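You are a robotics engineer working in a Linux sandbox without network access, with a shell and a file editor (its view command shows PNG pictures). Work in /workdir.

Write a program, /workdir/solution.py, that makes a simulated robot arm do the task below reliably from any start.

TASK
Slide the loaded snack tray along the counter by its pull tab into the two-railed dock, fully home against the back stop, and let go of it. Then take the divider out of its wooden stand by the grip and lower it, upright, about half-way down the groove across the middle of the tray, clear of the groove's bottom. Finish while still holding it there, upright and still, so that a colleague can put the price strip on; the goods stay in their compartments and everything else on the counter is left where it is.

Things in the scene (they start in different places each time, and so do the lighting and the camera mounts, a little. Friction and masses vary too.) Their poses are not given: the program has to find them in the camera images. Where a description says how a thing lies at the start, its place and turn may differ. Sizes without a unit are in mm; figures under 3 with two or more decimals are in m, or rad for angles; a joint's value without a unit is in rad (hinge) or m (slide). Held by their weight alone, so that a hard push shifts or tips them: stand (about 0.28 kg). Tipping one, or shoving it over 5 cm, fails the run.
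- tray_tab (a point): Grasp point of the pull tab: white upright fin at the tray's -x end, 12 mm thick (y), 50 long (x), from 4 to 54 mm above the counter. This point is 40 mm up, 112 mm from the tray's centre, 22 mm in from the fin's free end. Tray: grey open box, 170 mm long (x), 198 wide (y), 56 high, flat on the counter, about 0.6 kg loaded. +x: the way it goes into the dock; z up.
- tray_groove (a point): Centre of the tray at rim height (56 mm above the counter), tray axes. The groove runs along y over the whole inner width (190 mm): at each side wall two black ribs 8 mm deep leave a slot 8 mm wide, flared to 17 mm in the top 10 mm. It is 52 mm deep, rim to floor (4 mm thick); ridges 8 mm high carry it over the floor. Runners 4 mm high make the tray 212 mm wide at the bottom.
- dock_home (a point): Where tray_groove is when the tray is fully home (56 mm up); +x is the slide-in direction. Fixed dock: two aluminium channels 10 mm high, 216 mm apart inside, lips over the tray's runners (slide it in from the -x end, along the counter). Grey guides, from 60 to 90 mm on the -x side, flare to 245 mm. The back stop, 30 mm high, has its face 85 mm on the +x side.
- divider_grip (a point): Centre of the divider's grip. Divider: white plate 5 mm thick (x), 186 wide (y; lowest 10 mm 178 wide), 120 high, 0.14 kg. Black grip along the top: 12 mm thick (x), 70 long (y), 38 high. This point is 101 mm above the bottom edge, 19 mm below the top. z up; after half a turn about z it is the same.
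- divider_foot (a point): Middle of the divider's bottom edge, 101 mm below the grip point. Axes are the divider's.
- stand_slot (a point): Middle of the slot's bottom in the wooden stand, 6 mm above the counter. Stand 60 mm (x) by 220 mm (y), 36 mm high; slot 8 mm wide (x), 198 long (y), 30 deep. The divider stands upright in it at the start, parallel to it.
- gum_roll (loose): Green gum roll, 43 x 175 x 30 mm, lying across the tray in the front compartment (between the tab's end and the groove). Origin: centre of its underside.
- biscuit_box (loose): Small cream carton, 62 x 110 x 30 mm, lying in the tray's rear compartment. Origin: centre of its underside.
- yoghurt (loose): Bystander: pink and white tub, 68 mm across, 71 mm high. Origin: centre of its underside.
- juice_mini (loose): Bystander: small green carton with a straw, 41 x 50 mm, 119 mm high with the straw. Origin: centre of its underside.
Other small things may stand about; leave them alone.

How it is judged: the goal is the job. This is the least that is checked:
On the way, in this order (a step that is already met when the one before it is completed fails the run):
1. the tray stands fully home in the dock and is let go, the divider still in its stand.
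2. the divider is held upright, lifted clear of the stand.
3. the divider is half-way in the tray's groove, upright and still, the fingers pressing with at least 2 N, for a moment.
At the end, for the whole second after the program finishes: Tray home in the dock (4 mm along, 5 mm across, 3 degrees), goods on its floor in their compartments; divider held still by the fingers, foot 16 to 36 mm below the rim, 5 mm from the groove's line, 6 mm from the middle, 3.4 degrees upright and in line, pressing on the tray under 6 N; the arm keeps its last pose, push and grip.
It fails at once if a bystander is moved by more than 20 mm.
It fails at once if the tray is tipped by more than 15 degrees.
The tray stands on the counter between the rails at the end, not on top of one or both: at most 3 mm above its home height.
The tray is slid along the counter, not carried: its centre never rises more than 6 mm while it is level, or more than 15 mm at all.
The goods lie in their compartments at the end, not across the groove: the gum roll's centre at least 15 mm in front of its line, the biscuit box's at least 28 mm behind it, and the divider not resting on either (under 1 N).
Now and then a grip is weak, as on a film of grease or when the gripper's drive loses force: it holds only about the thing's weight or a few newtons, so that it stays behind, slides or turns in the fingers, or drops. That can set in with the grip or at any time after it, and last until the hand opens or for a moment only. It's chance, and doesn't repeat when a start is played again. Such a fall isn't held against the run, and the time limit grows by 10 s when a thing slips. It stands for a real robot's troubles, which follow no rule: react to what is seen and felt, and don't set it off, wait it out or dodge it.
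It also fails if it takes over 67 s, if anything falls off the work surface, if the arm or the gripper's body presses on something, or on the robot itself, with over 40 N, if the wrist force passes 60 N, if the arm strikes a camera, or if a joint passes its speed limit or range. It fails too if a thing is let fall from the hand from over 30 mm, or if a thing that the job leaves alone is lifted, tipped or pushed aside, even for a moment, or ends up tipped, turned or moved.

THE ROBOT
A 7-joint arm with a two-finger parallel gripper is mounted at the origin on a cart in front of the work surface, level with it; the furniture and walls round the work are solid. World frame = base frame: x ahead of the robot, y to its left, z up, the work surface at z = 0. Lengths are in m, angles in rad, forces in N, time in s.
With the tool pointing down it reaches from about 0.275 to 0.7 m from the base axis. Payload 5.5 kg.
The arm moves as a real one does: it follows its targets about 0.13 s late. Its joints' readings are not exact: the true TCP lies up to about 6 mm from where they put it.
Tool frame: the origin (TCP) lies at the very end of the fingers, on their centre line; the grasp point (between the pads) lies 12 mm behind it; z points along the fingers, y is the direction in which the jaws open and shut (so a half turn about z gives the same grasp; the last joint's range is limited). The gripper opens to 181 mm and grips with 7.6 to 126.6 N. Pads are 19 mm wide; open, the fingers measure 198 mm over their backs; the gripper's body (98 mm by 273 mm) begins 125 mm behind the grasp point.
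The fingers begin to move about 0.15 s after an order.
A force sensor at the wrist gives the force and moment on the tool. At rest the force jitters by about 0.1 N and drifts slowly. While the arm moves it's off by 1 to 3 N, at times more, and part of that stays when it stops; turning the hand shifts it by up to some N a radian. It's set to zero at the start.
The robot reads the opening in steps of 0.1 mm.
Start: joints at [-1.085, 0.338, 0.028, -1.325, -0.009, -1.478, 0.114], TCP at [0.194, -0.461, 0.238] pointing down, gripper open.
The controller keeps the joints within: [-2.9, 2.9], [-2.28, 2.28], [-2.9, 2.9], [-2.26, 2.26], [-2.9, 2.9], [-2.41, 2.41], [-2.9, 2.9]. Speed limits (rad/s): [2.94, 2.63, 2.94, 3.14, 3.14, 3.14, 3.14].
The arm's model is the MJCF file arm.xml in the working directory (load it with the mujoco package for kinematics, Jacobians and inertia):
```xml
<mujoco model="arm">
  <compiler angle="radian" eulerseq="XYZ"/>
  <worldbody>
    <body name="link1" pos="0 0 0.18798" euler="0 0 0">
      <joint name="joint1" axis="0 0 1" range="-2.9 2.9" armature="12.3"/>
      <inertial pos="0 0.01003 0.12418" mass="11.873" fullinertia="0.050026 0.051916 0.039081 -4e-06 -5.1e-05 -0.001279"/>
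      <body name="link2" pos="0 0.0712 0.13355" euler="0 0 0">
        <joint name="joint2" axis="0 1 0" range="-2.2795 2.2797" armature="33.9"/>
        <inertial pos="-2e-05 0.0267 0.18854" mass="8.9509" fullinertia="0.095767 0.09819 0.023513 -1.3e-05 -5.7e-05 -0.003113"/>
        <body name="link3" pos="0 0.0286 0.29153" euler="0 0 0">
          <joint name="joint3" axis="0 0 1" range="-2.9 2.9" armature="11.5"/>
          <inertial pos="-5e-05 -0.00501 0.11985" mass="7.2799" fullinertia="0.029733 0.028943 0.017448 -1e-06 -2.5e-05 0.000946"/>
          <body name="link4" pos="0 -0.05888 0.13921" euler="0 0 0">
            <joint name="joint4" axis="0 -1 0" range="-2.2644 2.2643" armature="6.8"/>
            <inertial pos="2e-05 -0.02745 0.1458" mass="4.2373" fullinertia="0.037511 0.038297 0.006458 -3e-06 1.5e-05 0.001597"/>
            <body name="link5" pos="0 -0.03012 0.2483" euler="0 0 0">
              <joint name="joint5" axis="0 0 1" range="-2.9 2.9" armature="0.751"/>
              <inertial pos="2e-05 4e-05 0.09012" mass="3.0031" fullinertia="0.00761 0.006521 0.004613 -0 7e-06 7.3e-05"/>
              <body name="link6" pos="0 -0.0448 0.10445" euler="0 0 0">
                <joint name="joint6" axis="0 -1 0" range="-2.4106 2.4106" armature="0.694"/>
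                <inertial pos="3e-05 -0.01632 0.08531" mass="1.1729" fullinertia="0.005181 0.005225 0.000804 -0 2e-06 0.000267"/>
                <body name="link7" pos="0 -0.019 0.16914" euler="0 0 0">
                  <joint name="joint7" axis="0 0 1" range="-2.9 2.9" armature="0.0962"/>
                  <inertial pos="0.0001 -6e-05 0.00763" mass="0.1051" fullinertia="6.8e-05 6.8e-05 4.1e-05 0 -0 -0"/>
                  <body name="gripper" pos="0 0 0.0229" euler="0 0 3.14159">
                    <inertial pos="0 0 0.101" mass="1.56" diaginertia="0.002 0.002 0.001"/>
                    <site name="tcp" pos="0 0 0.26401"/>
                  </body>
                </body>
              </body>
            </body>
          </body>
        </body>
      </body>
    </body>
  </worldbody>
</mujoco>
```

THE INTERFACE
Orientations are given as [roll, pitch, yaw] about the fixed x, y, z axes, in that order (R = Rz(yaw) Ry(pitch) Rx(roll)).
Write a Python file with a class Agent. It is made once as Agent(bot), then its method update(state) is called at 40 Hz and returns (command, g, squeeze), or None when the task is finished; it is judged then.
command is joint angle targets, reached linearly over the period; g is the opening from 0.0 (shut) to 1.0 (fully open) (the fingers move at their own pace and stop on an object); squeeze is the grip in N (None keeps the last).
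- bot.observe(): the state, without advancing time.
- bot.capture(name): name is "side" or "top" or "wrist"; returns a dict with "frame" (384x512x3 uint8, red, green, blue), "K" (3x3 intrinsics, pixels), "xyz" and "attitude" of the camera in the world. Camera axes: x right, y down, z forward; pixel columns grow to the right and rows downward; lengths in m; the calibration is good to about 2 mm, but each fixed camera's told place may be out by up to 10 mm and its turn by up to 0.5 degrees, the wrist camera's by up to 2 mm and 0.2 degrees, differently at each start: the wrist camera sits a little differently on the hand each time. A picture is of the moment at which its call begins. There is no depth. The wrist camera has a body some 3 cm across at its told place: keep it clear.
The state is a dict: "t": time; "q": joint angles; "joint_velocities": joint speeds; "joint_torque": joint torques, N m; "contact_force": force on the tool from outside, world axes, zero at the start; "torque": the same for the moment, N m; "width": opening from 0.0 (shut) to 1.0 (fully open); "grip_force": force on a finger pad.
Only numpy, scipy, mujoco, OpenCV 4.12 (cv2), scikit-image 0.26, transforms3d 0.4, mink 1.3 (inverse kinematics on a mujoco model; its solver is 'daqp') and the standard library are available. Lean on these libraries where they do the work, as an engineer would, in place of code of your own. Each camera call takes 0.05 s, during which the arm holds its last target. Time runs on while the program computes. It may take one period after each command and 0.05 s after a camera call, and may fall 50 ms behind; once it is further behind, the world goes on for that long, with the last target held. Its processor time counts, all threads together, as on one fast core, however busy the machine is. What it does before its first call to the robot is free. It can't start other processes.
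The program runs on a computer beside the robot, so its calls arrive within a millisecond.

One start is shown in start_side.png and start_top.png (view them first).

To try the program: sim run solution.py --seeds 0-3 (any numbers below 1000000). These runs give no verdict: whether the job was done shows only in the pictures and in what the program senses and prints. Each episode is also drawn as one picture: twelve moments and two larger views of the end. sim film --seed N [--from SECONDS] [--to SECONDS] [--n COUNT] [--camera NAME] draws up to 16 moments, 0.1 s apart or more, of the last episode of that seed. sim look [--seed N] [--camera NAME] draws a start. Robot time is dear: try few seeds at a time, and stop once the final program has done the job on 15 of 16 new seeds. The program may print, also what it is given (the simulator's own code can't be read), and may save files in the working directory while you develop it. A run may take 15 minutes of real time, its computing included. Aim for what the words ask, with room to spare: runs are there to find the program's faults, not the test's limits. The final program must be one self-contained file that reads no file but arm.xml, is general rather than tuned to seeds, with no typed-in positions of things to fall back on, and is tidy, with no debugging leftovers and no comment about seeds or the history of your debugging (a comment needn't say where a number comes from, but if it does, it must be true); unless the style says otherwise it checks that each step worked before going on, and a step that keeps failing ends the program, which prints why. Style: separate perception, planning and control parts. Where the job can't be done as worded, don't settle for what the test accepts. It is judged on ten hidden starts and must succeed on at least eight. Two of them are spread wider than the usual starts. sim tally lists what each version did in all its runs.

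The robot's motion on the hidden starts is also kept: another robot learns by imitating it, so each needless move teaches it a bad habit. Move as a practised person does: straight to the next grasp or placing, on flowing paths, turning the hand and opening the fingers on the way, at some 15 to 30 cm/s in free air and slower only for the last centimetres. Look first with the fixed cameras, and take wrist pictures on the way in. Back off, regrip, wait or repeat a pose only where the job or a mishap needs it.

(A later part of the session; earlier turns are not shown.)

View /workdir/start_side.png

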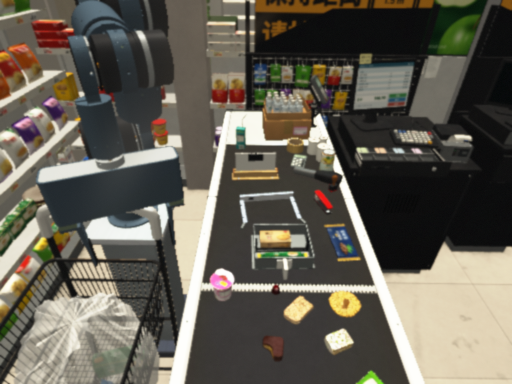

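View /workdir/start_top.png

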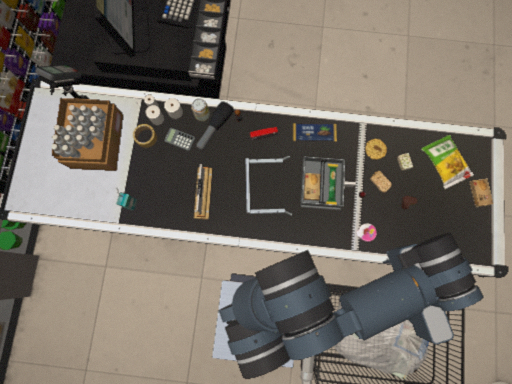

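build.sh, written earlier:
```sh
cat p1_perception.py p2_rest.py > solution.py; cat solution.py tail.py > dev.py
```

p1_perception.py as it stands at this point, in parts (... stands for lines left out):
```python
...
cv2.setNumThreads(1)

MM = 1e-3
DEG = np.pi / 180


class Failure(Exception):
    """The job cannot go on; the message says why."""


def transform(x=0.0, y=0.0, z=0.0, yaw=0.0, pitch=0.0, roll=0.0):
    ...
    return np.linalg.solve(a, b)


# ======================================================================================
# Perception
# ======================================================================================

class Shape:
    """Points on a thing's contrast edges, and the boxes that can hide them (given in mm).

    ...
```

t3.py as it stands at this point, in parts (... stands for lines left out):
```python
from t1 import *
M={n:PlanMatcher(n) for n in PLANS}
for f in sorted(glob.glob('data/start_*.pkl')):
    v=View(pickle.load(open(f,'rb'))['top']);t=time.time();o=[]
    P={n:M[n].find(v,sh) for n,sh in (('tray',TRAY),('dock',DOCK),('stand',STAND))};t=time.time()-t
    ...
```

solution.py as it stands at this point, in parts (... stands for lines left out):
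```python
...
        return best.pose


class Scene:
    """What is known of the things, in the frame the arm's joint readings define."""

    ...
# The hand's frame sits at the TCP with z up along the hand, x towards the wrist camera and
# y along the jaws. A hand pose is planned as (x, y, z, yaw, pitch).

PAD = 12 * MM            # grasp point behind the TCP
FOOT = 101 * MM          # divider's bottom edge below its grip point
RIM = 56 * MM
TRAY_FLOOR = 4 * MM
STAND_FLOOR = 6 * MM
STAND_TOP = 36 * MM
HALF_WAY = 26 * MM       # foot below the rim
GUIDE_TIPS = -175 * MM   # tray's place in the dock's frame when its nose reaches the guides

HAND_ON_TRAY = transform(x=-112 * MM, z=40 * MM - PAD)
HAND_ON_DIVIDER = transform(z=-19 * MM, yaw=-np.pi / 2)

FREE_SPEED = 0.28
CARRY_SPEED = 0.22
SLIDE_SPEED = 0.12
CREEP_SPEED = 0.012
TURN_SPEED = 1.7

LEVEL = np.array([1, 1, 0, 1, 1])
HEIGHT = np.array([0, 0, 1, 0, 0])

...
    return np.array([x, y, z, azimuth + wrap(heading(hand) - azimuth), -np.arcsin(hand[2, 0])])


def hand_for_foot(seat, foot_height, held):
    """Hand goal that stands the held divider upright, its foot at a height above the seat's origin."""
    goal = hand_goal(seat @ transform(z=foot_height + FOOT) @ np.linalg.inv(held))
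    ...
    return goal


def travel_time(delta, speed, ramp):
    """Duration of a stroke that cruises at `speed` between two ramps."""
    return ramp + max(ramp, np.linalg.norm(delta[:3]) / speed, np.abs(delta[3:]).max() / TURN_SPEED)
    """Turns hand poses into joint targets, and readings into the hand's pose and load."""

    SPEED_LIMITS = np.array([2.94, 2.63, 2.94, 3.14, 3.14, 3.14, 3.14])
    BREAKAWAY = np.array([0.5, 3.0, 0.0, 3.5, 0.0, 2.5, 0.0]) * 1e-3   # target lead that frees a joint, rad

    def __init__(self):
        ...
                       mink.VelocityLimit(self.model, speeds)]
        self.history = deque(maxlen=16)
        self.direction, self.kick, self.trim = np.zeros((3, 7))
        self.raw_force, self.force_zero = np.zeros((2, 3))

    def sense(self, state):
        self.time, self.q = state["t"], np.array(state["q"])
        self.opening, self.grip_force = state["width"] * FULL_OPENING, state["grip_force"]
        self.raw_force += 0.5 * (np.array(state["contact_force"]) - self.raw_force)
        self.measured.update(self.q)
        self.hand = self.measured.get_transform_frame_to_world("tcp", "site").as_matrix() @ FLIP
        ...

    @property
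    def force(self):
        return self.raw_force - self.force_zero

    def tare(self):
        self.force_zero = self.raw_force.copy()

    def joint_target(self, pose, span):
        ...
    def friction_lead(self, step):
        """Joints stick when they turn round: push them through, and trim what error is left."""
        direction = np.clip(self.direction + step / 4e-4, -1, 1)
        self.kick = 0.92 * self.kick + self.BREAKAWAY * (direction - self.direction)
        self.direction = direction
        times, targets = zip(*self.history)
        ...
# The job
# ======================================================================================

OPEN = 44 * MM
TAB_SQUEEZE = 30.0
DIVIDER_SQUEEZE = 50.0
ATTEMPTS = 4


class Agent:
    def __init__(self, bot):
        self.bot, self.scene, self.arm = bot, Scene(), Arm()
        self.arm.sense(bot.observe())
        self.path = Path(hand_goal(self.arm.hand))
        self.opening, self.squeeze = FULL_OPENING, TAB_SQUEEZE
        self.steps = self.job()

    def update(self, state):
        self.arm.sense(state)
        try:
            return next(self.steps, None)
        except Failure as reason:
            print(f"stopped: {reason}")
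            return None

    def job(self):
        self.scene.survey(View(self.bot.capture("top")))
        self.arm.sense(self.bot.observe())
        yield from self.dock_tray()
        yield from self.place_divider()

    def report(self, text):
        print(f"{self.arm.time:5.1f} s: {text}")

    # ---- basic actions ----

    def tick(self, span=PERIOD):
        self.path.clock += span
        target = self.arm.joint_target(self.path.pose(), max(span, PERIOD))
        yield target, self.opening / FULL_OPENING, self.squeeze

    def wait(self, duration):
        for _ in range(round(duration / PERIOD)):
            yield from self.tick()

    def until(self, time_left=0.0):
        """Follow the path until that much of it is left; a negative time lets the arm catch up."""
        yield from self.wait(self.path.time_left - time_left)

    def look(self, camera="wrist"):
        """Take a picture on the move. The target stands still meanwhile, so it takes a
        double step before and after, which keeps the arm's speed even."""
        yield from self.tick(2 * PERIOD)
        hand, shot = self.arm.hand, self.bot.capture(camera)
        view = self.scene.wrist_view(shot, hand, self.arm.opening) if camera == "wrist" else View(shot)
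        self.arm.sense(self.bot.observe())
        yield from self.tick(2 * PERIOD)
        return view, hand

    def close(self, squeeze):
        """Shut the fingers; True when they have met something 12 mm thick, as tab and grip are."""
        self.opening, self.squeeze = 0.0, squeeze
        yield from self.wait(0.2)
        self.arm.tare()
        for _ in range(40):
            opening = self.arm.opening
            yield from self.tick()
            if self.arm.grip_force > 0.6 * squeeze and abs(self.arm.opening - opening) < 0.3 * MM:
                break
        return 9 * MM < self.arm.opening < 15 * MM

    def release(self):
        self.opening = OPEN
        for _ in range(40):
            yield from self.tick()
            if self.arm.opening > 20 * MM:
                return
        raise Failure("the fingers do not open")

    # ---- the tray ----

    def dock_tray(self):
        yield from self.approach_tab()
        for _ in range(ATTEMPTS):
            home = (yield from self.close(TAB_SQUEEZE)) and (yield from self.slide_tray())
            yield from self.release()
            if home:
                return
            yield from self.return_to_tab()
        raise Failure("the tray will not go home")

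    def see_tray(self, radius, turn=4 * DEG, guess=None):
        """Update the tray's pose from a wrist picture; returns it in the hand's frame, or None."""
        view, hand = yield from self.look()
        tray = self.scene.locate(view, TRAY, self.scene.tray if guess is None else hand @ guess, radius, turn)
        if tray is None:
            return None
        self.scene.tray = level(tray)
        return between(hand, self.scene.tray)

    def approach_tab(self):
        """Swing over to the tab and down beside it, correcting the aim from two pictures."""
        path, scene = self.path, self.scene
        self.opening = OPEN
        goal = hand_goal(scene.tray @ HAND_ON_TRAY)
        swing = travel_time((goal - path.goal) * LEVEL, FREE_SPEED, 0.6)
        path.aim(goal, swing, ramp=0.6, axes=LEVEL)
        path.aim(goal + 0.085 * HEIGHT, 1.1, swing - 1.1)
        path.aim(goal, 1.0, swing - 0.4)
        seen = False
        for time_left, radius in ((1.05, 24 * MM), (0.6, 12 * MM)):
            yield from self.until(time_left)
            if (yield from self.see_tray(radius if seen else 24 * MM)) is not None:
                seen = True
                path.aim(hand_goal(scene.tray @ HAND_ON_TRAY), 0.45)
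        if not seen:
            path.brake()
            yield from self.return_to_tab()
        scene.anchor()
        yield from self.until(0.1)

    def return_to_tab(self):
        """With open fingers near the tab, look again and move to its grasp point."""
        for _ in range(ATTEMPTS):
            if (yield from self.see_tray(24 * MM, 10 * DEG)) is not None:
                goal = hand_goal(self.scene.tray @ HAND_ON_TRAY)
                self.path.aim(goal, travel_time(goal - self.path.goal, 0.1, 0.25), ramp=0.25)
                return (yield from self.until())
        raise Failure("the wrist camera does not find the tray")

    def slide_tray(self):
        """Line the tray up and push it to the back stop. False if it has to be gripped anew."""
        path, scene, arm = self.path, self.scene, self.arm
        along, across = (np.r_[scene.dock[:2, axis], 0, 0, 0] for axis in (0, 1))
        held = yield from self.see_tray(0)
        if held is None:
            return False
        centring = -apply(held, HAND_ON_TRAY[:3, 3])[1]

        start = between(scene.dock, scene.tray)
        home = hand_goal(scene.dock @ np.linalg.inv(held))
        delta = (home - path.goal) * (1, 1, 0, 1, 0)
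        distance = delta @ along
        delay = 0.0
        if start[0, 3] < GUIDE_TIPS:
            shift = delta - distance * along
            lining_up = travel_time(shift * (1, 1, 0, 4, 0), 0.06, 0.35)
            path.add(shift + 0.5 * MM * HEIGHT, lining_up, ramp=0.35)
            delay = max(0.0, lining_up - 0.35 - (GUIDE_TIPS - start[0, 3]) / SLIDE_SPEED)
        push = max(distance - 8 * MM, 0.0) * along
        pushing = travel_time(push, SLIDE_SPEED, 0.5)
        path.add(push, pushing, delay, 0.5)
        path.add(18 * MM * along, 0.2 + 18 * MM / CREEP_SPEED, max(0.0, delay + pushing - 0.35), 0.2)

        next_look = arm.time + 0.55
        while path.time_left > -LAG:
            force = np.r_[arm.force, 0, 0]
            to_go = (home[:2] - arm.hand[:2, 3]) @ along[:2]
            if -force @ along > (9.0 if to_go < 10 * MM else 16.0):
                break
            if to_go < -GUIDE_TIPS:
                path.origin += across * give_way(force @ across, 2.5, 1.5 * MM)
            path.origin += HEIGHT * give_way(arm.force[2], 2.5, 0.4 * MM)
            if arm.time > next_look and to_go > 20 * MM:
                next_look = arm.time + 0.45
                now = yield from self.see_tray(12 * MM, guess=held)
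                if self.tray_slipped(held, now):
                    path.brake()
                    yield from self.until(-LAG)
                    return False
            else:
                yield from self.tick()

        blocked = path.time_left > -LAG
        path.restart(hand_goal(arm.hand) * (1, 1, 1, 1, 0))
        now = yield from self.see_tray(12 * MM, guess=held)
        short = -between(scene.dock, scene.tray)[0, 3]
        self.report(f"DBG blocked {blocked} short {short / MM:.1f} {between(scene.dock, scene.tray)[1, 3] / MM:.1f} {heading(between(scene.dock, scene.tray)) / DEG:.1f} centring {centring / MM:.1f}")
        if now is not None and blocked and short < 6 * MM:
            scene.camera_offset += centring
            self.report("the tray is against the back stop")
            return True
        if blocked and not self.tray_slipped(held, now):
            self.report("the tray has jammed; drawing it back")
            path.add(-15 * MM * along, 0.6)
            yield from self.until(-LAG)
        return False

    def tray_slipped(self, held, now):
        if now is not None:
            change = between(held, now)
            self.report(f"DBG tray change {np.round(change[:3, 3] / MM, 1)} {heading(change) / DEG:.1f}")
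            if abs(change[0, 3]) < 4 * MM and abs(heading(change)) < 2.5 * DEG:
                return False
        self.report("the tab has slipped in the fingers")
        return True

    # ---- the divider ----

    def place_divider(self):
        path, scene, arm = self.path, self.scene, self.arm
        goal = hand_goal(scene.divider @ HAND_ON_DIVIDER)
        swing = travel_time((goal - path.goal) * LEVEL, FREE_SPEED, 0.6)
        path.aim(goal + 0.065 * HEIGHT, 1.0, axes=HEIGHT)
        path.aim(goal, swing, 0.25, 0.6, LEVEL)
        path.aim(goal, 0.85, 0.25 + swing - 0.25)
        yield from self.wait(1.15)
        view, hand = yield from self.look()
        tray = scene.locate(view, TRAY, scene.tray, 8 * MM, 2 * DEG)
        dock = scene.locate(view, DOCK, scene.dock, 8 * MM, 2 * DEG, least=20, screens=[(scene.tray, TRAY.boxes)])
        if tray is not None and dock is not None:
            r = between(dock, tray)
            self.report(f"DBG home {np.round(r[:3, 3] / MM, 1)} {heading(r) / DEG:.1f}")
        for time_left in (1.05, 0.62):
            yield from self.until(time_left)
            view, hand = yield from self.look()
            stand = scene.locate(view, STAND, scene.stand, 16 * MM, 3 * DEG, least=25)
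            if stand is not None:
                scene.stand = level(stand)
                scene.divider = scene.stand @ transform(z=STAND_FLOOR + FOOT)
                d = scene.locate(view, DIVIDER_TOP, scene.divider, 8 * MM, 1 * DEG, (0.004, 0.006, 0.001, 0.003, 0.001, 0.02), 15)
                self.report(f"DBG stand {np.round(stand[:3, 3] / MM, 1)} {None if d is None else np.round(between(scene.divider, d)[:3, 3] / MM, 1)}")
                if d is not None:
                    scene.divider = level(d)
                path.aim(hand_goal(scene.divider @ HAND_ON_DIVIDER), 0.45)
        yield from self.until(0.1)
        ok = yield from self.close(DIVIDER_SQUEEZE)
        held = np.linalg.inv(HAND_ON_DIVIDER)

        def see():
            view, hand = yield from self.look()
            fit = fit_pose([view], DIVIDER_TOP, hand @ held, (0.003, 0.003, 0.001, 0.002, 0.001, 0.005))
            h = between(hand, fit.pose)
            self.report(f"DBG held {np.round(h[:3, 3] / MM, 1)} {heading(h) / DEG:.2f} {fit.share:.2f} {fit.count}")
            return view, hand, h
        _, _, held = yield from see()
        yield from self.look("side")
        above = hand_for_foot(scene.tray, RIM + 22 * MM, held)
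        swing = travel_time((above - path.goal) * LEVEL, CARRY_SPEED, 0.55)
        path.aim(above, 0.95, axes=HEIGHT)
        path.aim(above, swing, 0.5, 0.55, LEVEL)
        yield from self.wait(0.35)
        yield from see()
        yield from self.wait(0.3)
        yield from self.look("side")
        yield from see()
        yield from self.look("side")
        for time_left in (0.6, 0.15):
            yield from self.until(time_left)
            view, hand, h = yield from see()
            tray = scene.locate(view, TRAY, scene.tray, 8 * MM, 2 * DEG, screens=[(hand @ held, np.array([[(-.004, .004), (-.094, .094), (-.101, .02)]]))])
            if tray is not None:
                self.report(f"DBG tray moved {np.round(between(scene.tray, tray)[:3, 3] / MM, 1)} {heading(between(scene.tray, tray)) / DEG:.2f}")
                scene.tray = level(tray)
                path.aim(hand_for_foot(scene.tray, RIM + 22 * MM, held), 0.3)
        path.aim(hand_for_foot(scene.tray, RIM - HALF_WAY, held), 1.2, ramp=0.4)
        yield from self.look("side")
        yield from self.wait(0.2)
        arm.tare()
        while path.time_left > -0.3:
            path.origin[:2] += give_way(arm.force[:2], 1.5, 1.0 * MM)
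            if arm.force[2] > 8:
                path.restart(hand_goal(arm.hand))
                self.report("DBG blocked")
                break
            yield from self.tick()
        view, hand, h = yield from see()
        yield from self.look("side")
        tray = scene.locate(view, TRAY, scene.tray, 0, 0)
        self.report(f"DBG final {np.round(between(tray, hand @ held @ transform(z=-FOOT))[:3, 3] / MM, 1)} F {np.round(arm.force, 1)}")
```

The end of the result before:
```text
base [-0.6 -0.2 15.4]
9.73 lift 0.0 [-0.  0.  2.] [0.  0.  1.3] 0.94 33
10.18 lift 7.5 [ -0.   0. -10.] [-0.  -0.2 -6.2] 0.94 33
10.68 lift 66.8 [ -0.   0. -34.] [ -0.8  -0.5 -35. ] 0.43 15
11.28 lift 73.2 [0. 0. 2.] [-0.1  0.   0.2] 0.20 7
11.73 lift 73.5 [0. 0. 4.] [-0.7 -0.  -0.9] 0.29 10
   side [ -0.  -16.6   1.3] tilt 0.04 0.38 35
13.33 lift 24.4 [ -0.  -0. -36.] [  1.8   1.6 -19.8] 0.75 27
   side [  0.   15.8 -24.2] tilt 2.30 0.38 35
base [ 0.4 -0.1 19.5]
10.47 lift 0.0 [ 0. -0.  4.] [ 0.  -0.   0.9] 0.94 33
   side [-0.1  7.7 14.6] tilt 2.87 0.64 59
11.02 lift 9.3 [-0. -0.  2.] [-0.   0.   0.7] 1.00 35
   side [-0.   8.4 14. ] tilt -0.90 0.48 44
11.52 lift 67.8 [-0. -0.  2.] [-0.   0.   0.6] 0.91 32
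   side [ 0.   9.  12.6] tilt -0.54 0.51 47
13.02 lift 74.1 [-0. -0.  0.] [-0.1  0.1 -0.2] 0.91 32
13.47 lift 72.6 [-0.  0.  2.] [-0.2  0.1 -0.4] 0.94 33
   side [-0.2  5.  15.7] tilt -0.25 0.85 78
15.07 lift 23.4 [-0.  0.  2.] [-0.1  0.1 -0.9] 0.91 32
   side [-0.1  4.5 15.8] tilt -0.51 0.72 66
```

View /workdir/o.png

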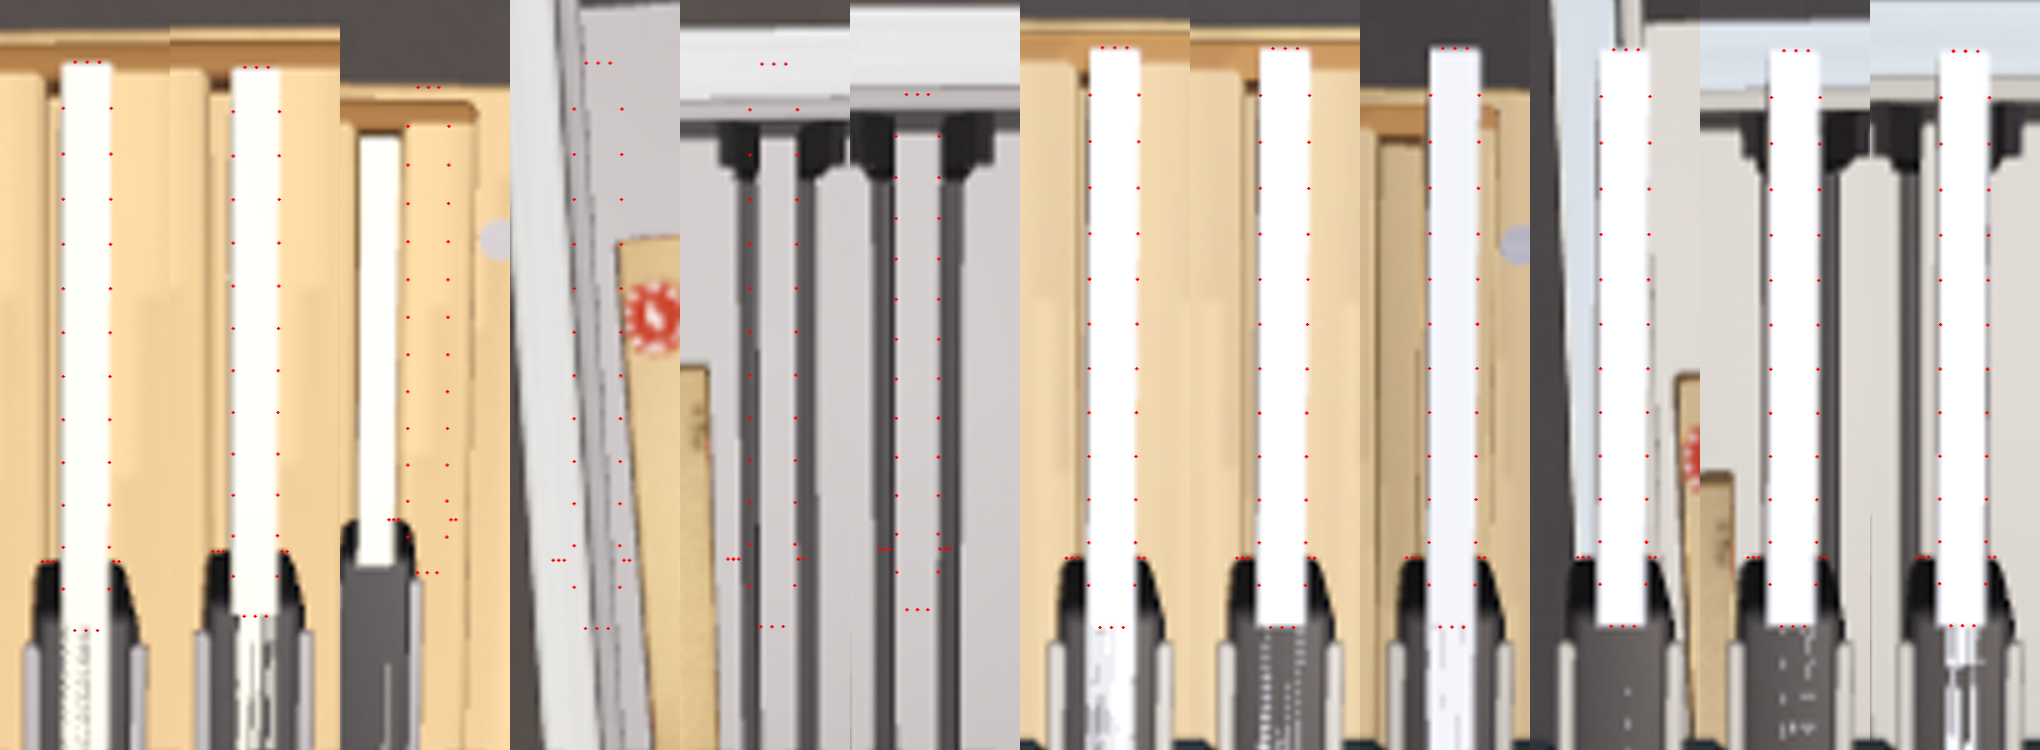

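```bash
cd /workdir; python - <<'E'
s=open('p2_rest.py').read()

# ---------- Scene ----------
a=s.index('class Scene:');b=s.index('# ======================================================================================\n# Planning')
s=s[:a]+'''def locate(view, shape, guess, extent=None, spread=NEAR_COUNTER, least=40, screens=()):
    """The thing's pose near the guess, or None when too little of it is recognised."""
    if extent:
        guess = search_pose(view, shape, guess, extent, screens)
    fit = fit_pose([view], shape, guess, spread, screens)
    return fit.pose if fit.share > 0.55 and fit.count >= least else None


class Scene:
    """Where the things are, in the frame that the arm's joint readings define."""

    def __init__(self):
        self.matchers = {name: PlanMatcher(name) for name in PLANS}
        self.tray = self.dock = self.stand = self.divider = self.first_sight = None
        self.way_is_clear = True
        self.camera_offset = 0.0   # wrist camera's mounting error along the jaws

    def survey(self, view):
        """Find everything in the top picture."""
        self.tray = self.first_sight = self.matchers["tray"].find(view, TRAY)
        self.dock = self.matchers["dock"].find(view, DOCK)
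        self.stand = self.matchers["stand"].find(view, STAND)
        if abs(heading(between(self.dock, self.stand))) > 90 * DEG:
            self.stand = self.stand @ transform(yaw=np.pi)
        self.way_is_clear = not self.colourful_between(view, self.stand @ transform(x=-50 * MM),
                                                       self.dock @ transform(x=100 * MM))

    @staticmethod
    def colourful_between(view, start, end):
        """Whether some packet stands in the lane that the divider sweeps between two poses."""
        across = np.outer(np.linspace(-0.1, 0.1, 41), (0, 1, 0)) + (0, 0, 0.03)
        lane = np.linspace(apply(start, across), apply(end, across), 60)
        colours = cv2.remap(view.colour, view.project(lane).astype(np.float32), None, cv2.INTER_LINEAR)
        area = 0.2 * np.linalg.norm(end[:2, 3] - start[:2, 3])
        return np.mean(np.ptp(colours, axis=2) > 50) * area > 5e-4

    def anchor(self):
        """Cancel the top camera's error, once the wrist camera has seen the still unmoved tray."""
        if self.first_sight is not None:
            self.dock = self.tray @ between(self.first_sight, self.dock)
            self.stand = self.tray @ between(self.first_sight, self.stand)
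            self.first_sight = None

    def wrist_view(self, shot, hand, opening):
        inner = opening / 2 - 1 * MM
        finger = np.array([[(-0.012, 0.012), (inner, inner + 0.014), (-0.001, 0.06)],
                           [(-0.016, 0.016), (inner, inner + 0.024), (0.06, 0.14)]])
        other = finger.copy()
        other[:, 1] = -finger[:, 1, ::-1]
        view = View(shot, [(hand, np.vstack([finger, other]))], last_row=264)
        view.pose[:3, 3] += hand[:3, 1] * self.camera_offset
        return view

    def see_tray(self, view, extent, guess=None, screens=()):
        tray = locate(view, TRAY, self.tray if guess is None else guess, extent, screens=screens)
        if tray is not None:
            self.tray = level(tray)
        return tray is not None

    def see_stand(self, view):
        stand = locate(view, STAND, self.stand, on_level(16 * MM, 3 * DEG), least=25)
        if stand is not None:
            self.stand = level(stand)
        return stand is not None

    def see_divider(self, view, slot):
        """Find the divider standing in a slot; its lean is left out, since the fingers right it."""
        upright = slot @ transform(z=FOOT)
        divider = locate(view, DIVIDER_TOP, upright, (12 * MM, 6 * MM, 0, 0, 0, DEG), IN_SLOT, least=18)
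        if divider is not None:
            x, y, _ = between(upright, divider)[:3, 3]
            self.divider = upright @ transform(np.clip(x, -1.5 * MM, 1.5 * MM), y)
        return divider is not None

    def gap_to_stop(self, view):
        """How far the tray stands from the back stop, if the picture shows both."""
        if not self.see_tray(view, on_level(8 * MM, 2 * DEG)):
            return None
        dock = locate(view, DOCK, self.dock, on_level(6 * MM, DEG), least=20, screens=[(self.tray, TRAY.boxes)])
        return None if dock is None else -between(dock, self.tray)[0, 3]


def divider_just_gripped(view, hand, expected):
    """The divider's pose in the hand."""
    divider = locate(view, DIVIDER_TOP, hand @ expected, None, JUST_GRIPPED, least=18)
    return expected if divider is None else between(hand, divider)


def divider_slide(view, hand, held):
    """How the divider has moved in the fingers from its pose `held`, or None if it is not seen."""
    guess = search_pose(view, DIVIDER_TOP, hand @ held @ transform(z=-14 * MM), (0, 0, 20 * MM, 0, 0, 0))
    fit = fit_pose([view], DIVIDER_TOP, guess, SAGGING, reaches=(2, 2))
    return between(hand @ held, fit.pose)[:3, 3] * (0, 1, 1) if fit.share > 0.5 else None


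def divider_tilt(view, divider):
    """The divider's tilt in its own plane, beyond that of the given pose, from the side camera."""
    guess = search_pose(view, DIVIDER_FACE, divider, (0, 24 * MM, 24 * MM, 12 * DEG, 0, 0))
    fit = fit_pose([view], DIVIDER_FACE, guess, SEEN_FROM_SIDE, reaches=(2, 2, 2))
    return np.arcsin(between(divider, fit.pose)[2, 1]) if fit.share > 0.6 else 0.0


'''+s[b:]

# ---------- Planning constants ----------
a=s.index('PAD = 12');b=s.index('LEVEL = np')
s=s[:a]+'''PAD = 12 * MM             # grasp point behind the TCP
GUIDE_TIPS = -175 * MM    # tray's place in the dock's frame when its nose reaches the guides
IN_CHANNELS = -135 * MM   # and when its runners are well between the channels
HALF_WAY = 26 * MM        # divider's foot above the groove's bottom, and below the rim
OVER_RIM = 74 * MM        # foot above the groove's bottom while carried
OVER_PACKETS = 135 * MM   # the same with a bystander in the way

HAND_ON_TRAY = transform(x=-112 * MM, z=40 * MM - PAD)
HAND_ON_DIVIDER = transform(z=-19 * MM, yaw=-np.pi / 2)   # pads over the grip's whole height

FREE_SPEED = 0.27
SLIDE_SPEED = 0.13
LOWERING_SPEED = 0.065
CREEP_SPEED = 0.012
TURN_SPEED = 1.7

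'''+s[b:]
a=s.index('def hand_for_foot');b=s.index('def travel_time')
s=s[:a]+'''def hand_for_foot(slot, height, held):
    """Hand goal that puts the held divider upright, its foot at a height above a slot's bottom."""
    goal = hand_goal(slot @ transform(z=height + FOOT) @ np.linalg.inv(held))
    foot = apply(transform(*goal) @ held, np.array([0, 0, -FOOT]))
    goal[:3] += apply(slot, np.array([0, 0, height])) - foot
    return goal


'''+s[b:]

# ---------- Control ----------
s=s.replace("np.array([0.5, 3.0, 0.0, 3.5, 0.0, 2.5, 0.0])","np.array([1.5, 4.0, 0.0, 3.5, 0.0, 2.5, 0.0])")
s=s.replace("self.kick = 0.92 * self.kick + self.BREAKAWAY * (direction - self.direction)","fade = 0.94 if np.abs(step).max() > 5e-5 else 0.75\n        self.kick = fade * self.kick + self.BREAKAWAY * (direction - self.direction)")
s=s.replace("self.raw_force, self.force_zero = np.zeros((2, 3))","self.forces, self.force_zero = deque(maxlen=6), np.zeros(3)")
s=s.replace('''self.raw_force += 0.5 * (np.array(state["contact_force"]) - self.raw_force)''','''self.forces.append(state["contact_force"])''')
s=s.replace("return self.raw_force - self.force_zero","return np.mean(list(self.forces)[-2:], axis=0) - self.force_zero")
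s=s.replace("self.force_zero = self.raw_force.copy()","self.force_zero = np.mean(self.forces, axis=0)")

# ---------- Job ----------
a=s.index('OPEN = 44')
s=s[:a]+'''OPEN = 44 * MM
SQUEEZE = 30.0         # firm, yet the pads slide before a knock overloads the wrist
HARD_SQUEEZE = 90.0    # to save a divider that is sliding out
LIGHT_SQUEEZE = 10.0
ATTEMPTS = 5


class Dropped(Exception):
    """The divider is no longer between the fingers."""


class Agent:
    def __init__(self, bot):
        self.bot, self.scene, self.arm = bot, Scene(), Arm()
        self.arm.sense(bot.observe())
        self.path = Path(hand_goal(self.arm.hand))
        self.opening, self.squeeze = FULL_OPENING, SQUEEZE
        self.held = None        # divider's pose in the hand
        self.slip_time = None   # when it was last seen or felt to slip
        self.in_groove = False  # whether it now belongs to the tray rather than the stand
        self.steps = self.job()

    def update(self, state):
        self.arm.sense(state)
        try:
            return next(self.steps, None)
        except Failure as reason:
            self.report(f"giving up: {reason}")
            return None

    def job(self):
        self.scene.survey(View(self.bot.capture("top")))
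        self.arm.sense(self.bot.observe())
        for _ in range(ATTEMPTS):
            yield from self.approach_tab()
            yield from self.dock_tray()
            if (yield from self.approach_divider()):
                return (yield from self.place_divider())
        raise Failure("the tray does not stay home")

    def report(self, text):
        print(f"{self.arm.time:5.1f} s: {text}")

    # ---- basic actions ----

    def tick(self, span=PERIOD):
        self.path.clock += span
        yield self.arm.joint_target(self.path.pose(), span), self.opening / FULL_OPENING, self.squeeze

    def wait(self, duration):
        for _ in range(round(duration / PERIOD)):
            yield from self.tick()

    def until(self, time_left=0.0):
        """Follow the path until that much of it is left; a negative time lets the arm catch up."""
        yield from self.wait(self.path.time_left - time_left)

    def move(self, goal, speed, axes=1):
        self.path.aim(goal, travel_time((goal - self.path.goal) * axes, speed, 0.25), ramp=0.25, axes=axes)
        yield from self.until()

    def stop_at_contact(self):
        """Take the targets back to where the hand is, so that it presses no harder."""
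        self.path.restart(hand_goal(self.arm.hand))

    def look(self, camera="wrist"):
        """Take a picture on the move. The target stands still meanwhile, so it takes a
        double step before and after, which keeps the arm's speed even."""
        yield from self.tick(2 * PERIOD)
        hand, opening, shot = self.arm.hand, self.arm.opening, self.bot.capture(camera)
        self.arm.sense(self.bot.observe())
        yield from self.tick(2 * PERIOD)
        return self.scene.wrist_view(shot, hand, opening) if camera == "wrist" else View(shot), hand

    def close(self):
        """Shut the fingers; True when they squeeze something 12 mm thick, as tab and grip are."""
        self.opening, self.squeeze = 0.0, SQUEEZE
        for _ in range(32):
            yield from self.tick()
            if self.arm.opening > 20 * MM:
                self.arm.tare()
            elif self.arm.grip_force > 0.8 * SQUEEZE:
                return 9 * MM < self.arm.opening < 15 * MM
        self.report("the fingers get no firm hold")
        return False

    def release(self):
        self.opening, self.squeeze = OPEN, SQUEEZE
        for _ in range(60):
            yield from self.tick()
            if self.arm.opening > 16 * MM:
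                return
        raise Failure("the fingers do not open")

    # ---- the tray ----

    def approach_tab(self):
        """Swing over to the tab and down round it, correcting the aim from two pictures."""
        path, scene = self.path, self.scene
        self.opening = OPEN
        goal = hand_goal(scene.tray @ HAND_ON_TRAY)
        swing = travel_time((goal - path.goal) * LEVEL, FREE_SPEED - 0.02, 0.6)
        lead = min(swing, 1.4)
        path.aim(goal, swing, ramp=0.6, axes=LEVEL)
        path.aim(goal + 0.08 * HEIGHT, lead + 0.1, swing - lead, 0.5)
        path.aim(goal, 1.0, swing - 0.4)
        seen = False
        for time_left in (1.05, 0.65):
            yield from self.until(time_left)
            view, _ = yield from self.look()
            if scene.see_tray(view, on_level(8 * MM, 2 * DEG) if seen else on_level(26 * MM, 3 * DEG)):
                seen = True
                path.aim(hand_goal(scene.tray @ HAND_ON_TRAY), 0.45)
        if seen:
            yield from self.until(0.12)
        else:
            path.brake()
            yield from self.return_to_tab()
        scene.anchor()

    def return_to_tab(self):
        """With open fingers near the tab, look again and move to its grasp point."""
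        for attempt in range(1, ATTEMPTS):
            view, _ = yield from self.look()
            if self.scene.see_tray(view, on_level(attempt * 8 * MM, attempt * 3 * DEG)):
                return (yield from self.move(hand_goal(self.scene.tray @ HAND_ON_TRAY), 0.1))
        raise Failure("the wrist camera does not find the tray")

    def dock_tray(self):
        for _ in range(ATTEMPTS):
            home = (yield from self.close()) and (yield from self.slide_tray())
            yield from self.release()
            if home:
                return self.report("the tray is home and let go")
            yield from self.return_to_tab()
        raise Failure("the tray will not go home")

    def tray_in_hand(self, expected):
        """The tray's pose in the hand from a new picture, or None."""
        view, hand = yield from self.look()
        for extent in (on_level(4 * MM, DEG), on_level(18 * MM, 6 * DEG)):
            if self.scene.see_tray(view, extent, hand @ expected):
                return between(hand, self.scene.tray)
        return None

    def slide_tray(self):
        """Line the tray up and push it to the back stop. False if it has to be gripped anew."""
        path, scene, arm = self.path, self.scene, self.arm
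        along, across = (np.r_[scene.dock[:2, axis], 0, 0, 0] for axis in (0, 1))
        gripped = held = yield from self.tray_in_hand(between(arm.hand, scene.tray))
        if gripped is None:
            return False
        plan_slide(path, scene.dock, scene.tray, held)

        blocked, next_look = False, arm.time + 0.45
        while path.time_left > -LAG and not blocked:
            force = np.r_[arm.force, 0, 0]
            to_go = -between(scene.dock, arm.hand @ held)[0, 3]
            blocked = -force @ along > (6.0 if to_go < 8 * MM else 16.0)
            if to_go < -GUIDE_TIPS:
                path.origin += across * give_way(force @ across, 2.5, 1.5 * MM)
            path.origin += HEIGHT * give_way(arm.force[2] + 1.0, 1.5, 0.25 * MM)
            if blocked:
                self.stop_at_contact()
            elif arm.time > next_look and to_go > 20 * MM:
                next_look = arm.time + 0.45
                now = yield from self.tray_in_hand(held)
                if self.tab_slipped(gripped, now):
                    path.brake()
                    yield from self.until()
                    return False
                if abs(between(held, now)[0, 3]) > 1.5 * MM:
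                    path.add(-between(held, now)[0, 3] * along, 0.4)
                    held = now
            else:
                yield from self.tick()

        if blocked and to_go < 6 * MM:
            self.opening = OPEN
        now = yield from self.tray_in_hand(held)
        if blocked and now is not None and between(scene.dock, scene.tray)[0, 3] > -6 * MM:
            # The fingers centre the tab exactly, which shows where the camera really sits.
            scene.camera_offset -= apply(gripped, HAND_ON_TRAY[:3, 3])[1]
            return True
        if not self.tab_slipped(gripped, now) and blocked and self.opening < OPEN:
            self.report("the tray has jammed; drawing it back")
            yield from self.move(path.goal - 15 * MM * along, 0.05)
        return False

    def tab_slipped(self, gripped, now):
        if now is not None:
            shift = apply(now, HAND_ON_TRAY[:3, 3]) - apply(gripped, HAND_ON_TRAY[:3, 3])
            if np.linalg.norm(shift) < 7 * MM and abs(heading(between(gripped, now))) < 2.5 * DEG:
                return False
        self.report("the tab has slipped in the fingers")
        return True

    # ---- the divider ----

    @property
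    def slot(self):
        """Middle of the bottom of the slot that the divider stands in or is bound for."""
        if self.in_groove:
            return self.scene.tray @ transform(z=TRAY_FLOOR)
        return self.scene.stand @ transform(z=STAND_FLOOR)

    def approach_divider(self):
        """Arc over the tray and down round the grip. False if the tray is seen not to be home."""
        path, scene = self.path, self.scene
        goal = hand_goal(self.slot @ transform(z=FOOT) @ HAND_ON_DIVIDER)
        swing = travel_time((goal - path.goal) * LEVEL, FREE_SPEED, 0.6)
        path.aim(goal + 0.07 * HEIGHT, 1.0, axes=HEIGHT)
        path.aim(goal, swing, 0.25, 0.6, LEVEL)
        path.aim(goal, 0.95, 0.25 + swing - 0.4)

        while between(scene.dock, self.arm.hand)[0, 3] < 30 * MM and path.time_left > 1.15:
            yield from self.tick()
        view, _ = yield from self.look()
        gap = scene.gap_to_stop(view)
        if gap is not None and gap > 3.5 * MM:
            self.report(f"the tray stands {gap / MM:.0f} mm from the back stop")
            path.brake(0.4)
            return False

        yield from self.until(1.0)
        view, _ = yield from self.look()
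        if scene.see_stand(view):
            path.aim(hand_goal(self.slot @ transform(z=FOOT) @ HAND_ON_DIVIDER), 0.4)
        yield from self.until(0.65)
        view, _ = yield from self.look()
        if scene.see_stand(view) and scene.see_divider(view, self.slot):
            path.aim(hand_goal(scene.divider @ HAND_ON_DIVIDER), 0.4)
            yield from self.until(0.12)
        else:
            path.brake()
            yield from self.return_to_divider()
        return True

    def return_to_divider(self):
        """With open fingers near the divider in its slot, look again and move to its grip."""
        for _ in range(ATTEMPTS):
            yield from self.move(hand_goal(self.slot @ transform(z=FOOT) @ HAND_ON_DIVIDER), 0.15, LEVEL)
            view, _ = yield from self.look()
            if self.in_groove:
                self.scene.see_tray(view, on_level(4 * MM, DEG))
            else:
                self.scene.see_stand(view)
            if self.scene.see_divider(view, self.slot):
                return (yield from self.move(hand_goal(self.scene.divider @ HAND_ON_DIVIDER), 0.12))
        raise Failure("the divider is not standing in its slot; lying down it cannot be taken by the grip")

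    def place_divider(self):
        for _ in range(ATTEMPTS):
            try:
                if (yield from self.close()):
                    view, hand = yield from self.look()
                    self.held = divider_just_gripped(view, hand, np.linalg.inv(HAND_ON_DIVIDER))
                    self.slip_time = None
                    if (self.in_groove or (yield from self.carry())) and (yield from self.hold_half_way()):
                        return self.report("holding the divider half-way down the groove")
                    yield from self.set_down()
            except Dropped:
                self.report("the divider has slid out of the fingers")
                self.path.brake()
                self.in_groove = (np.linalg.norm((self.arm.hand - self.scene.tray)[:2, 3])
                                  < np.linalg.norm((self.arm.hand - self.scene.stand)[:2, 3]))
            yield from self.release()
            yield from self.return_to_divider()
        raise Failure("the divider cannot be held half-way down the groove")

    def note_slip(self, how):
        if self.slip_time is None:
            self.report(f"the divider's grip {how}")
            self.squeeze = HARD_SQUEEZE
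        self.slip_time = self.arm.time

    def feel_divider(self):
        if self.arm.opening < 8 * MM:
            raise Dropped
        if self.arm.grip_force < 0.8 * SQUEEZE:
            self.note_slip("has gone weak")

    def watch_divider(self):
        """Take a wrist picture, and update the divider's pose in the hand if it has slid."""
        view, hand = yield from self.look()
        self.feel_divider()
        slide = divider_slide(view, hand, self.held)
        if slide is not None and (abs(slide[1]) > 1.2 * MM or abs(slide[2]) > 3.5 * MM):
            self.note_slip("is sliding in the fingers")
            self.held = self.held @ transform(*slide)
        return view, hand

    def carry(self):
        """Lift the divider out and swing it over the groove. False if it slips while over the stand."""
        path, scene, arm = self.path, self.scene, self.arm
        groove = scene.tray @ transform(z=TRAY_FLOOR)
        height = OVER_RIM if scene.way_is_clear else OVER_PACKETS
        goal = hand_for_foot(groove, height, self.held)
        lift = travel_time((goal - path.goal) * HEIGHT, 0.17, 0.45)
        path.aim(goal, lift, ramp=0.45, axes=HEIGHT)
        while path.time_left > lift - 0.42 and self.slip_time is None:
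            yield from self.tick()
            self.feel_divider()
        if self.slip_time is None:
            yield from self.watch_divider()
        if self.slip_time is not None:
            path.brake()
            return False

        self.in_groove = True
        swing = travel_time((goal - path.goal) * LEVEL, FREE_SPEED, 0.5)
        path.aim(goal, swing, max(0.0, path.time_left - 0.38), 0.5, LEVEL)
        looks = np.arange(0.45, path.time_left - 0.2, 0.4)[::-1]
        for time_left in looks:
            marker = path.clock + path.time_left - time_left
            while path.clock < marker:
                yield from self.tick()
                self.feel_divider()
            view, hand = yield from self.watch_divider()
            if time_left < 0.5:
                scene.see_tray(view, on_level(8 * MM, 2 * DEG), screens=[(hand @ self.held, DIVIDER_TOP.boxes)])
            path.aim(hand_for_foot(self.slot, height, self.held), 0.3)
        return True

    def hold_half_way(self):
        """Bring the foot half-way, giving way to the groove's sides. True if it is seen to stay there."""
        path, scene, arm = self.path, self.scene, self.arm
        from_above = self.foot()[2] > 2 * HALF_WAY
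        goal = hand_for_foot(self.slot, HALF_WAY, self.held)
        path.aim(goal, travel_time(goal - path.goal, LOWERING_SPEED, 0.4), max(0.0, path.time_left - 0.28), 0.4)
        if from_above:
            yield from self.wait(0.15)
            if self.slip_time is not None:
                view, hand = yield from self.look("side")
                tilt = divider_tilt(view, hand @ self.held)
                self.held = self.held @ transform(roll=tilt if abs(tilt) > DEG else 0.0)
            view, hand = yield from self.watch_divider()
            scene.see_tray(view, on_level(6 * MM, DEG), screens=[(hand @ self.held, DIVIDER_TOP.boxes)])
            path.aim(hand_for_foot(self.slot, HALF_WAY, self.held), 0.25)

        while path.time_left > -0.15 or (np.linalg.norm(arm.force) > 3.0 and path.time_left > -1.5):
            if self.foot()[2] > 2 * HALF_WAY + 4 * MM:
                arm.tare()
            elif arm.force[2] > 8.0:
                yield from self.back_out()
                return (yield from self.hold_half_way())
            path.origin[:3] += give_way(arm.force, 1.5, np.array([0.6, 0.6, 0.2]) * MM)
            yield from self.tick()
            self.feel_divider()

        view, hand = yield from self.look("side")
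        tilt = divider_tilt(view, hand @ self.held) + np.arcsin((hand @ self.held)[2, 1])
        view, hand = yield from self.watch_divider()
        scene.see_tray(view, None, screens=[(hand @ self.held, DIVIDER_TOP.boxes)])
        error = self.foot() - (0, 0, HALF_WAY)
        self.report(f"foot {np.round(error / MM, 1)} mm from its mark, tilt {tilt / DEG:.1f} degrees, "
                    f"load {np.linalg.norm(arm.force):.1f} N")
        secure = self.slip_time is None or (arm.time - self.slip_time > 0.8 and arm.grip_force > 0.8 * self.squeeze)
        return (secure and np.all(np.abs(error) < np.array([3.5, 4.5, 6.0]) * MM)
                and abs(tilt) < 2.2 * DEG and np.linalg.norm(arm.force) < 4.5)

    def foot(self):
        """Where the held divider's foot is, seen from the slot's bottom."""
        return apply(between(self.slot, self.arm.hand @ self.held), np.array([0, 0, -FOOT]))

    def back_out(self):
        """The foot has caught on something: lift it clear of the rim for a new look."""
        self.report("the divider's foot has caught")
        self.catches += 1
        if self.catches >= ATTEMPTS:
            raise Failure("the divider will not go into the groove")
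        self.stop_at_contact()
        yield from self.move(hand_for_foot(self.slot, OVER_RIM, self.held), 0.1, HEIGHT)
        view, hand = yield from self.look("side")
        self.held = self.held @ transform(roll=divider_tilt(view, hand @ self.held))
        yield from self.watch_divider()

    def set_down(self):
        """Lower the divider to the bottom of its slot, so that it can be gripped anew."""
        path, arm = self.path, self.arm
        self.report("setting the divider down to grip it anew")
        yield from self.watch_divider()
        goal = hand_for_foot(self.slot, 2 * MM, self.held)
        if goal[2] < path.goal[2]:
            path.aim(goal, travel_time(goal - path.goal, LOWERING_SPEED, 0.25), ramp=0.25)
        while path.time_left > 0:
            if self.foot()[2] < 25 * MM:
                self.squeeze = LIGHT_SQUEEZE
            if arm.force[2] > 6.0:
                return self.stop_at_contact()
            yield from self.tick()
'''
s=s.replace('''        self.steps = self.job()''','''        self.catches = 0
        self.steps = self.job()''')
s=s.replace('''

# ======================================================================================
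# Control''','''

def plan_slide(path, dock, tray, held):
    """Strokes that line the held tray up before the guides, push it in, and creep on to the stop."""
    along = np.r_[dock[:2, 0], 0, 0, 0]
    delta = (hand_goal(dock @ np.linalg.inv(held)) - path.goal) * (1, 1, 0, 1, 0)
    distance, start, delay = delta @ along, between(dock, tray)[0, 3], 0.0
    if start < IN_CHANNELS:
        shift = delta - distance * along
        lining_up = travel_time(shift * (1, 1, 0, 4, 0), 0.06, 0.35)
        path.add(shift, lining_up, ramp=0.35)
        delay = max(0.0, lining_up - 0.35 - max(0.0, GUIDE_TIPS - start) / SLIDE_SPEED)
    push = max(distance - 6 * MM, 0.0)
    pushing = travel_time(push * along, SLIDE_SPEED, 0.55) if push else 0.0
    if push:
        path.add(push * along, pushing, delay, 0.55)
    path.add(16 * MM * along, 0.2 + 16 * MM / CREEP_SPEED, max(0.0, delay + pushing - 0.25), 0.2)


# ======================================================================================
# Control''')
open('p2_rest.py','w').write(s)
s=open('p1_perception.py').read()
s=s.replace('''DEG = np.pi / 180
''','''DEG = np.pi / 180

FOOT = 101 * MM   # divider's bottom edge below its grip point
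TRAY_FLOOR = 4 * MM
STAND_FLOOR = 6 * MM
''')
open('p1_perception.py','w').write(s)
E
sh build.sh; python - <<'E'
from solution import *
import pickle,glob
sc=Scene()
for f in sorted(glob.glob('data/start_*.pkl')):
    v=View(pickle.load(open(f,'rb'))['top']);sc.survey(v);print(sc.way_is_clear, sc.colourful_between(v,transform(.42,.7,0,1.57),transform(.42,.52,0,1.57)),end=' | ')
E
sim run dev.py --seeds 3-6
```

```text
True True | True True | True True | True True | True True | True False | True True | True True | True True | True True | True True | True True | seed 3: ran (13.95 s, 0.33 s of it while the program computed)
  peaks (forces smoothed over 0.04 s; joint_speed as a share of its limit): {'wrist_N': 15.94, 'joint_speed': 0.68}
  printed:
      6.7 s: the tray is home and let go
     12.7 s: foot [ 1.1 -0.2  0.1] mm from its mark, tilt -0.9 degrees, load 0.5 N
     12.7 s: holding the divider half-way down the groove
    data/run_1799218566579736901.pkl
seed 4: ran (15.52 s, 0.33 s of it while the program computed)
  peaks (forces smoothed over 0.04 s; joint_speed as a share of its limit): {'wrist_N': 14.0, 'joint_speed': 0.42}
  printed:
      6.4 s: the tray is home and let go
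     14.2 s: foot [-0.  -0.5  0.3] mm from its mark, tilt -0.2 degrees, load 0.8 N
     14.2 s: holding the divider half-way down the groove
    data/run_1799218566625027228.pkl
seed 5: ran (15.3 s, 0.33 s of it while the program computed)
  peaks (forces smoothed over 0.04 s; joint_speed as a share of its limit): {'wrist_N': 20.33, 'joint_speed': 0.52}
  printed:
      6.5 s: the tray is home and let go
     14.0 s: foot [ 0.1 -0.5  0.3] mm from its mark, tilt -0.9 degrees, load 0.7 N
     14.0 s: holding the divider half-way down the groove
    data/run_1799218566551139538.pkl
seed 6: ran (26.71 s, 0.33 s of it while the program computed)
  peaks (forces smoothed over 0.04 s; joint_speed as a share of its limit): {'wrist_N': 22.82, 'joint_speed': 0.54}
  printed:
      6.5 s: the tray is home and let go
     11.5 s: the divider's grip is sliding in the fingers
     13.1 s: foot [ 0.1  1.2 -8.9] mm from its mark, tilt -0.2 degrees, load 0.6 N
     13.1 s: setting the divider down to grip it anew
     16.6 s: foot [ 0.6 -0.3  0.9] mm from its mark, tilt 6.6 degrees, load 1.7 N
     16.6 s: setting the divider down to grip it anew
     19.1 s: the divider's foot has caught
     21.8 s: foot [-0.  -0.2 -0.1] mm from its mark, tilt 6.4 degrees, load 0.7 N
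     21.8 s: setting the divider down to grip it anew
     25.4 s: foot [-0.7 -0.3  0.2] mm from its mark, tilt -0.8 degrees, load 1.6 N
     25.4 s: holding the divider half-way down the groove
    data/run_1799218566458738860.pkl
seed 3 drawn, picture: /workdir/pics/film_21_3.png
seed 4 drawn, picture: /workdir/pics/film_21_4.png
seed 5 drawn, picture: /workdir/pics/film_21_5.png
seed 6 drawn, picture: /workdir/pics/film_21_6.png
4 run
```

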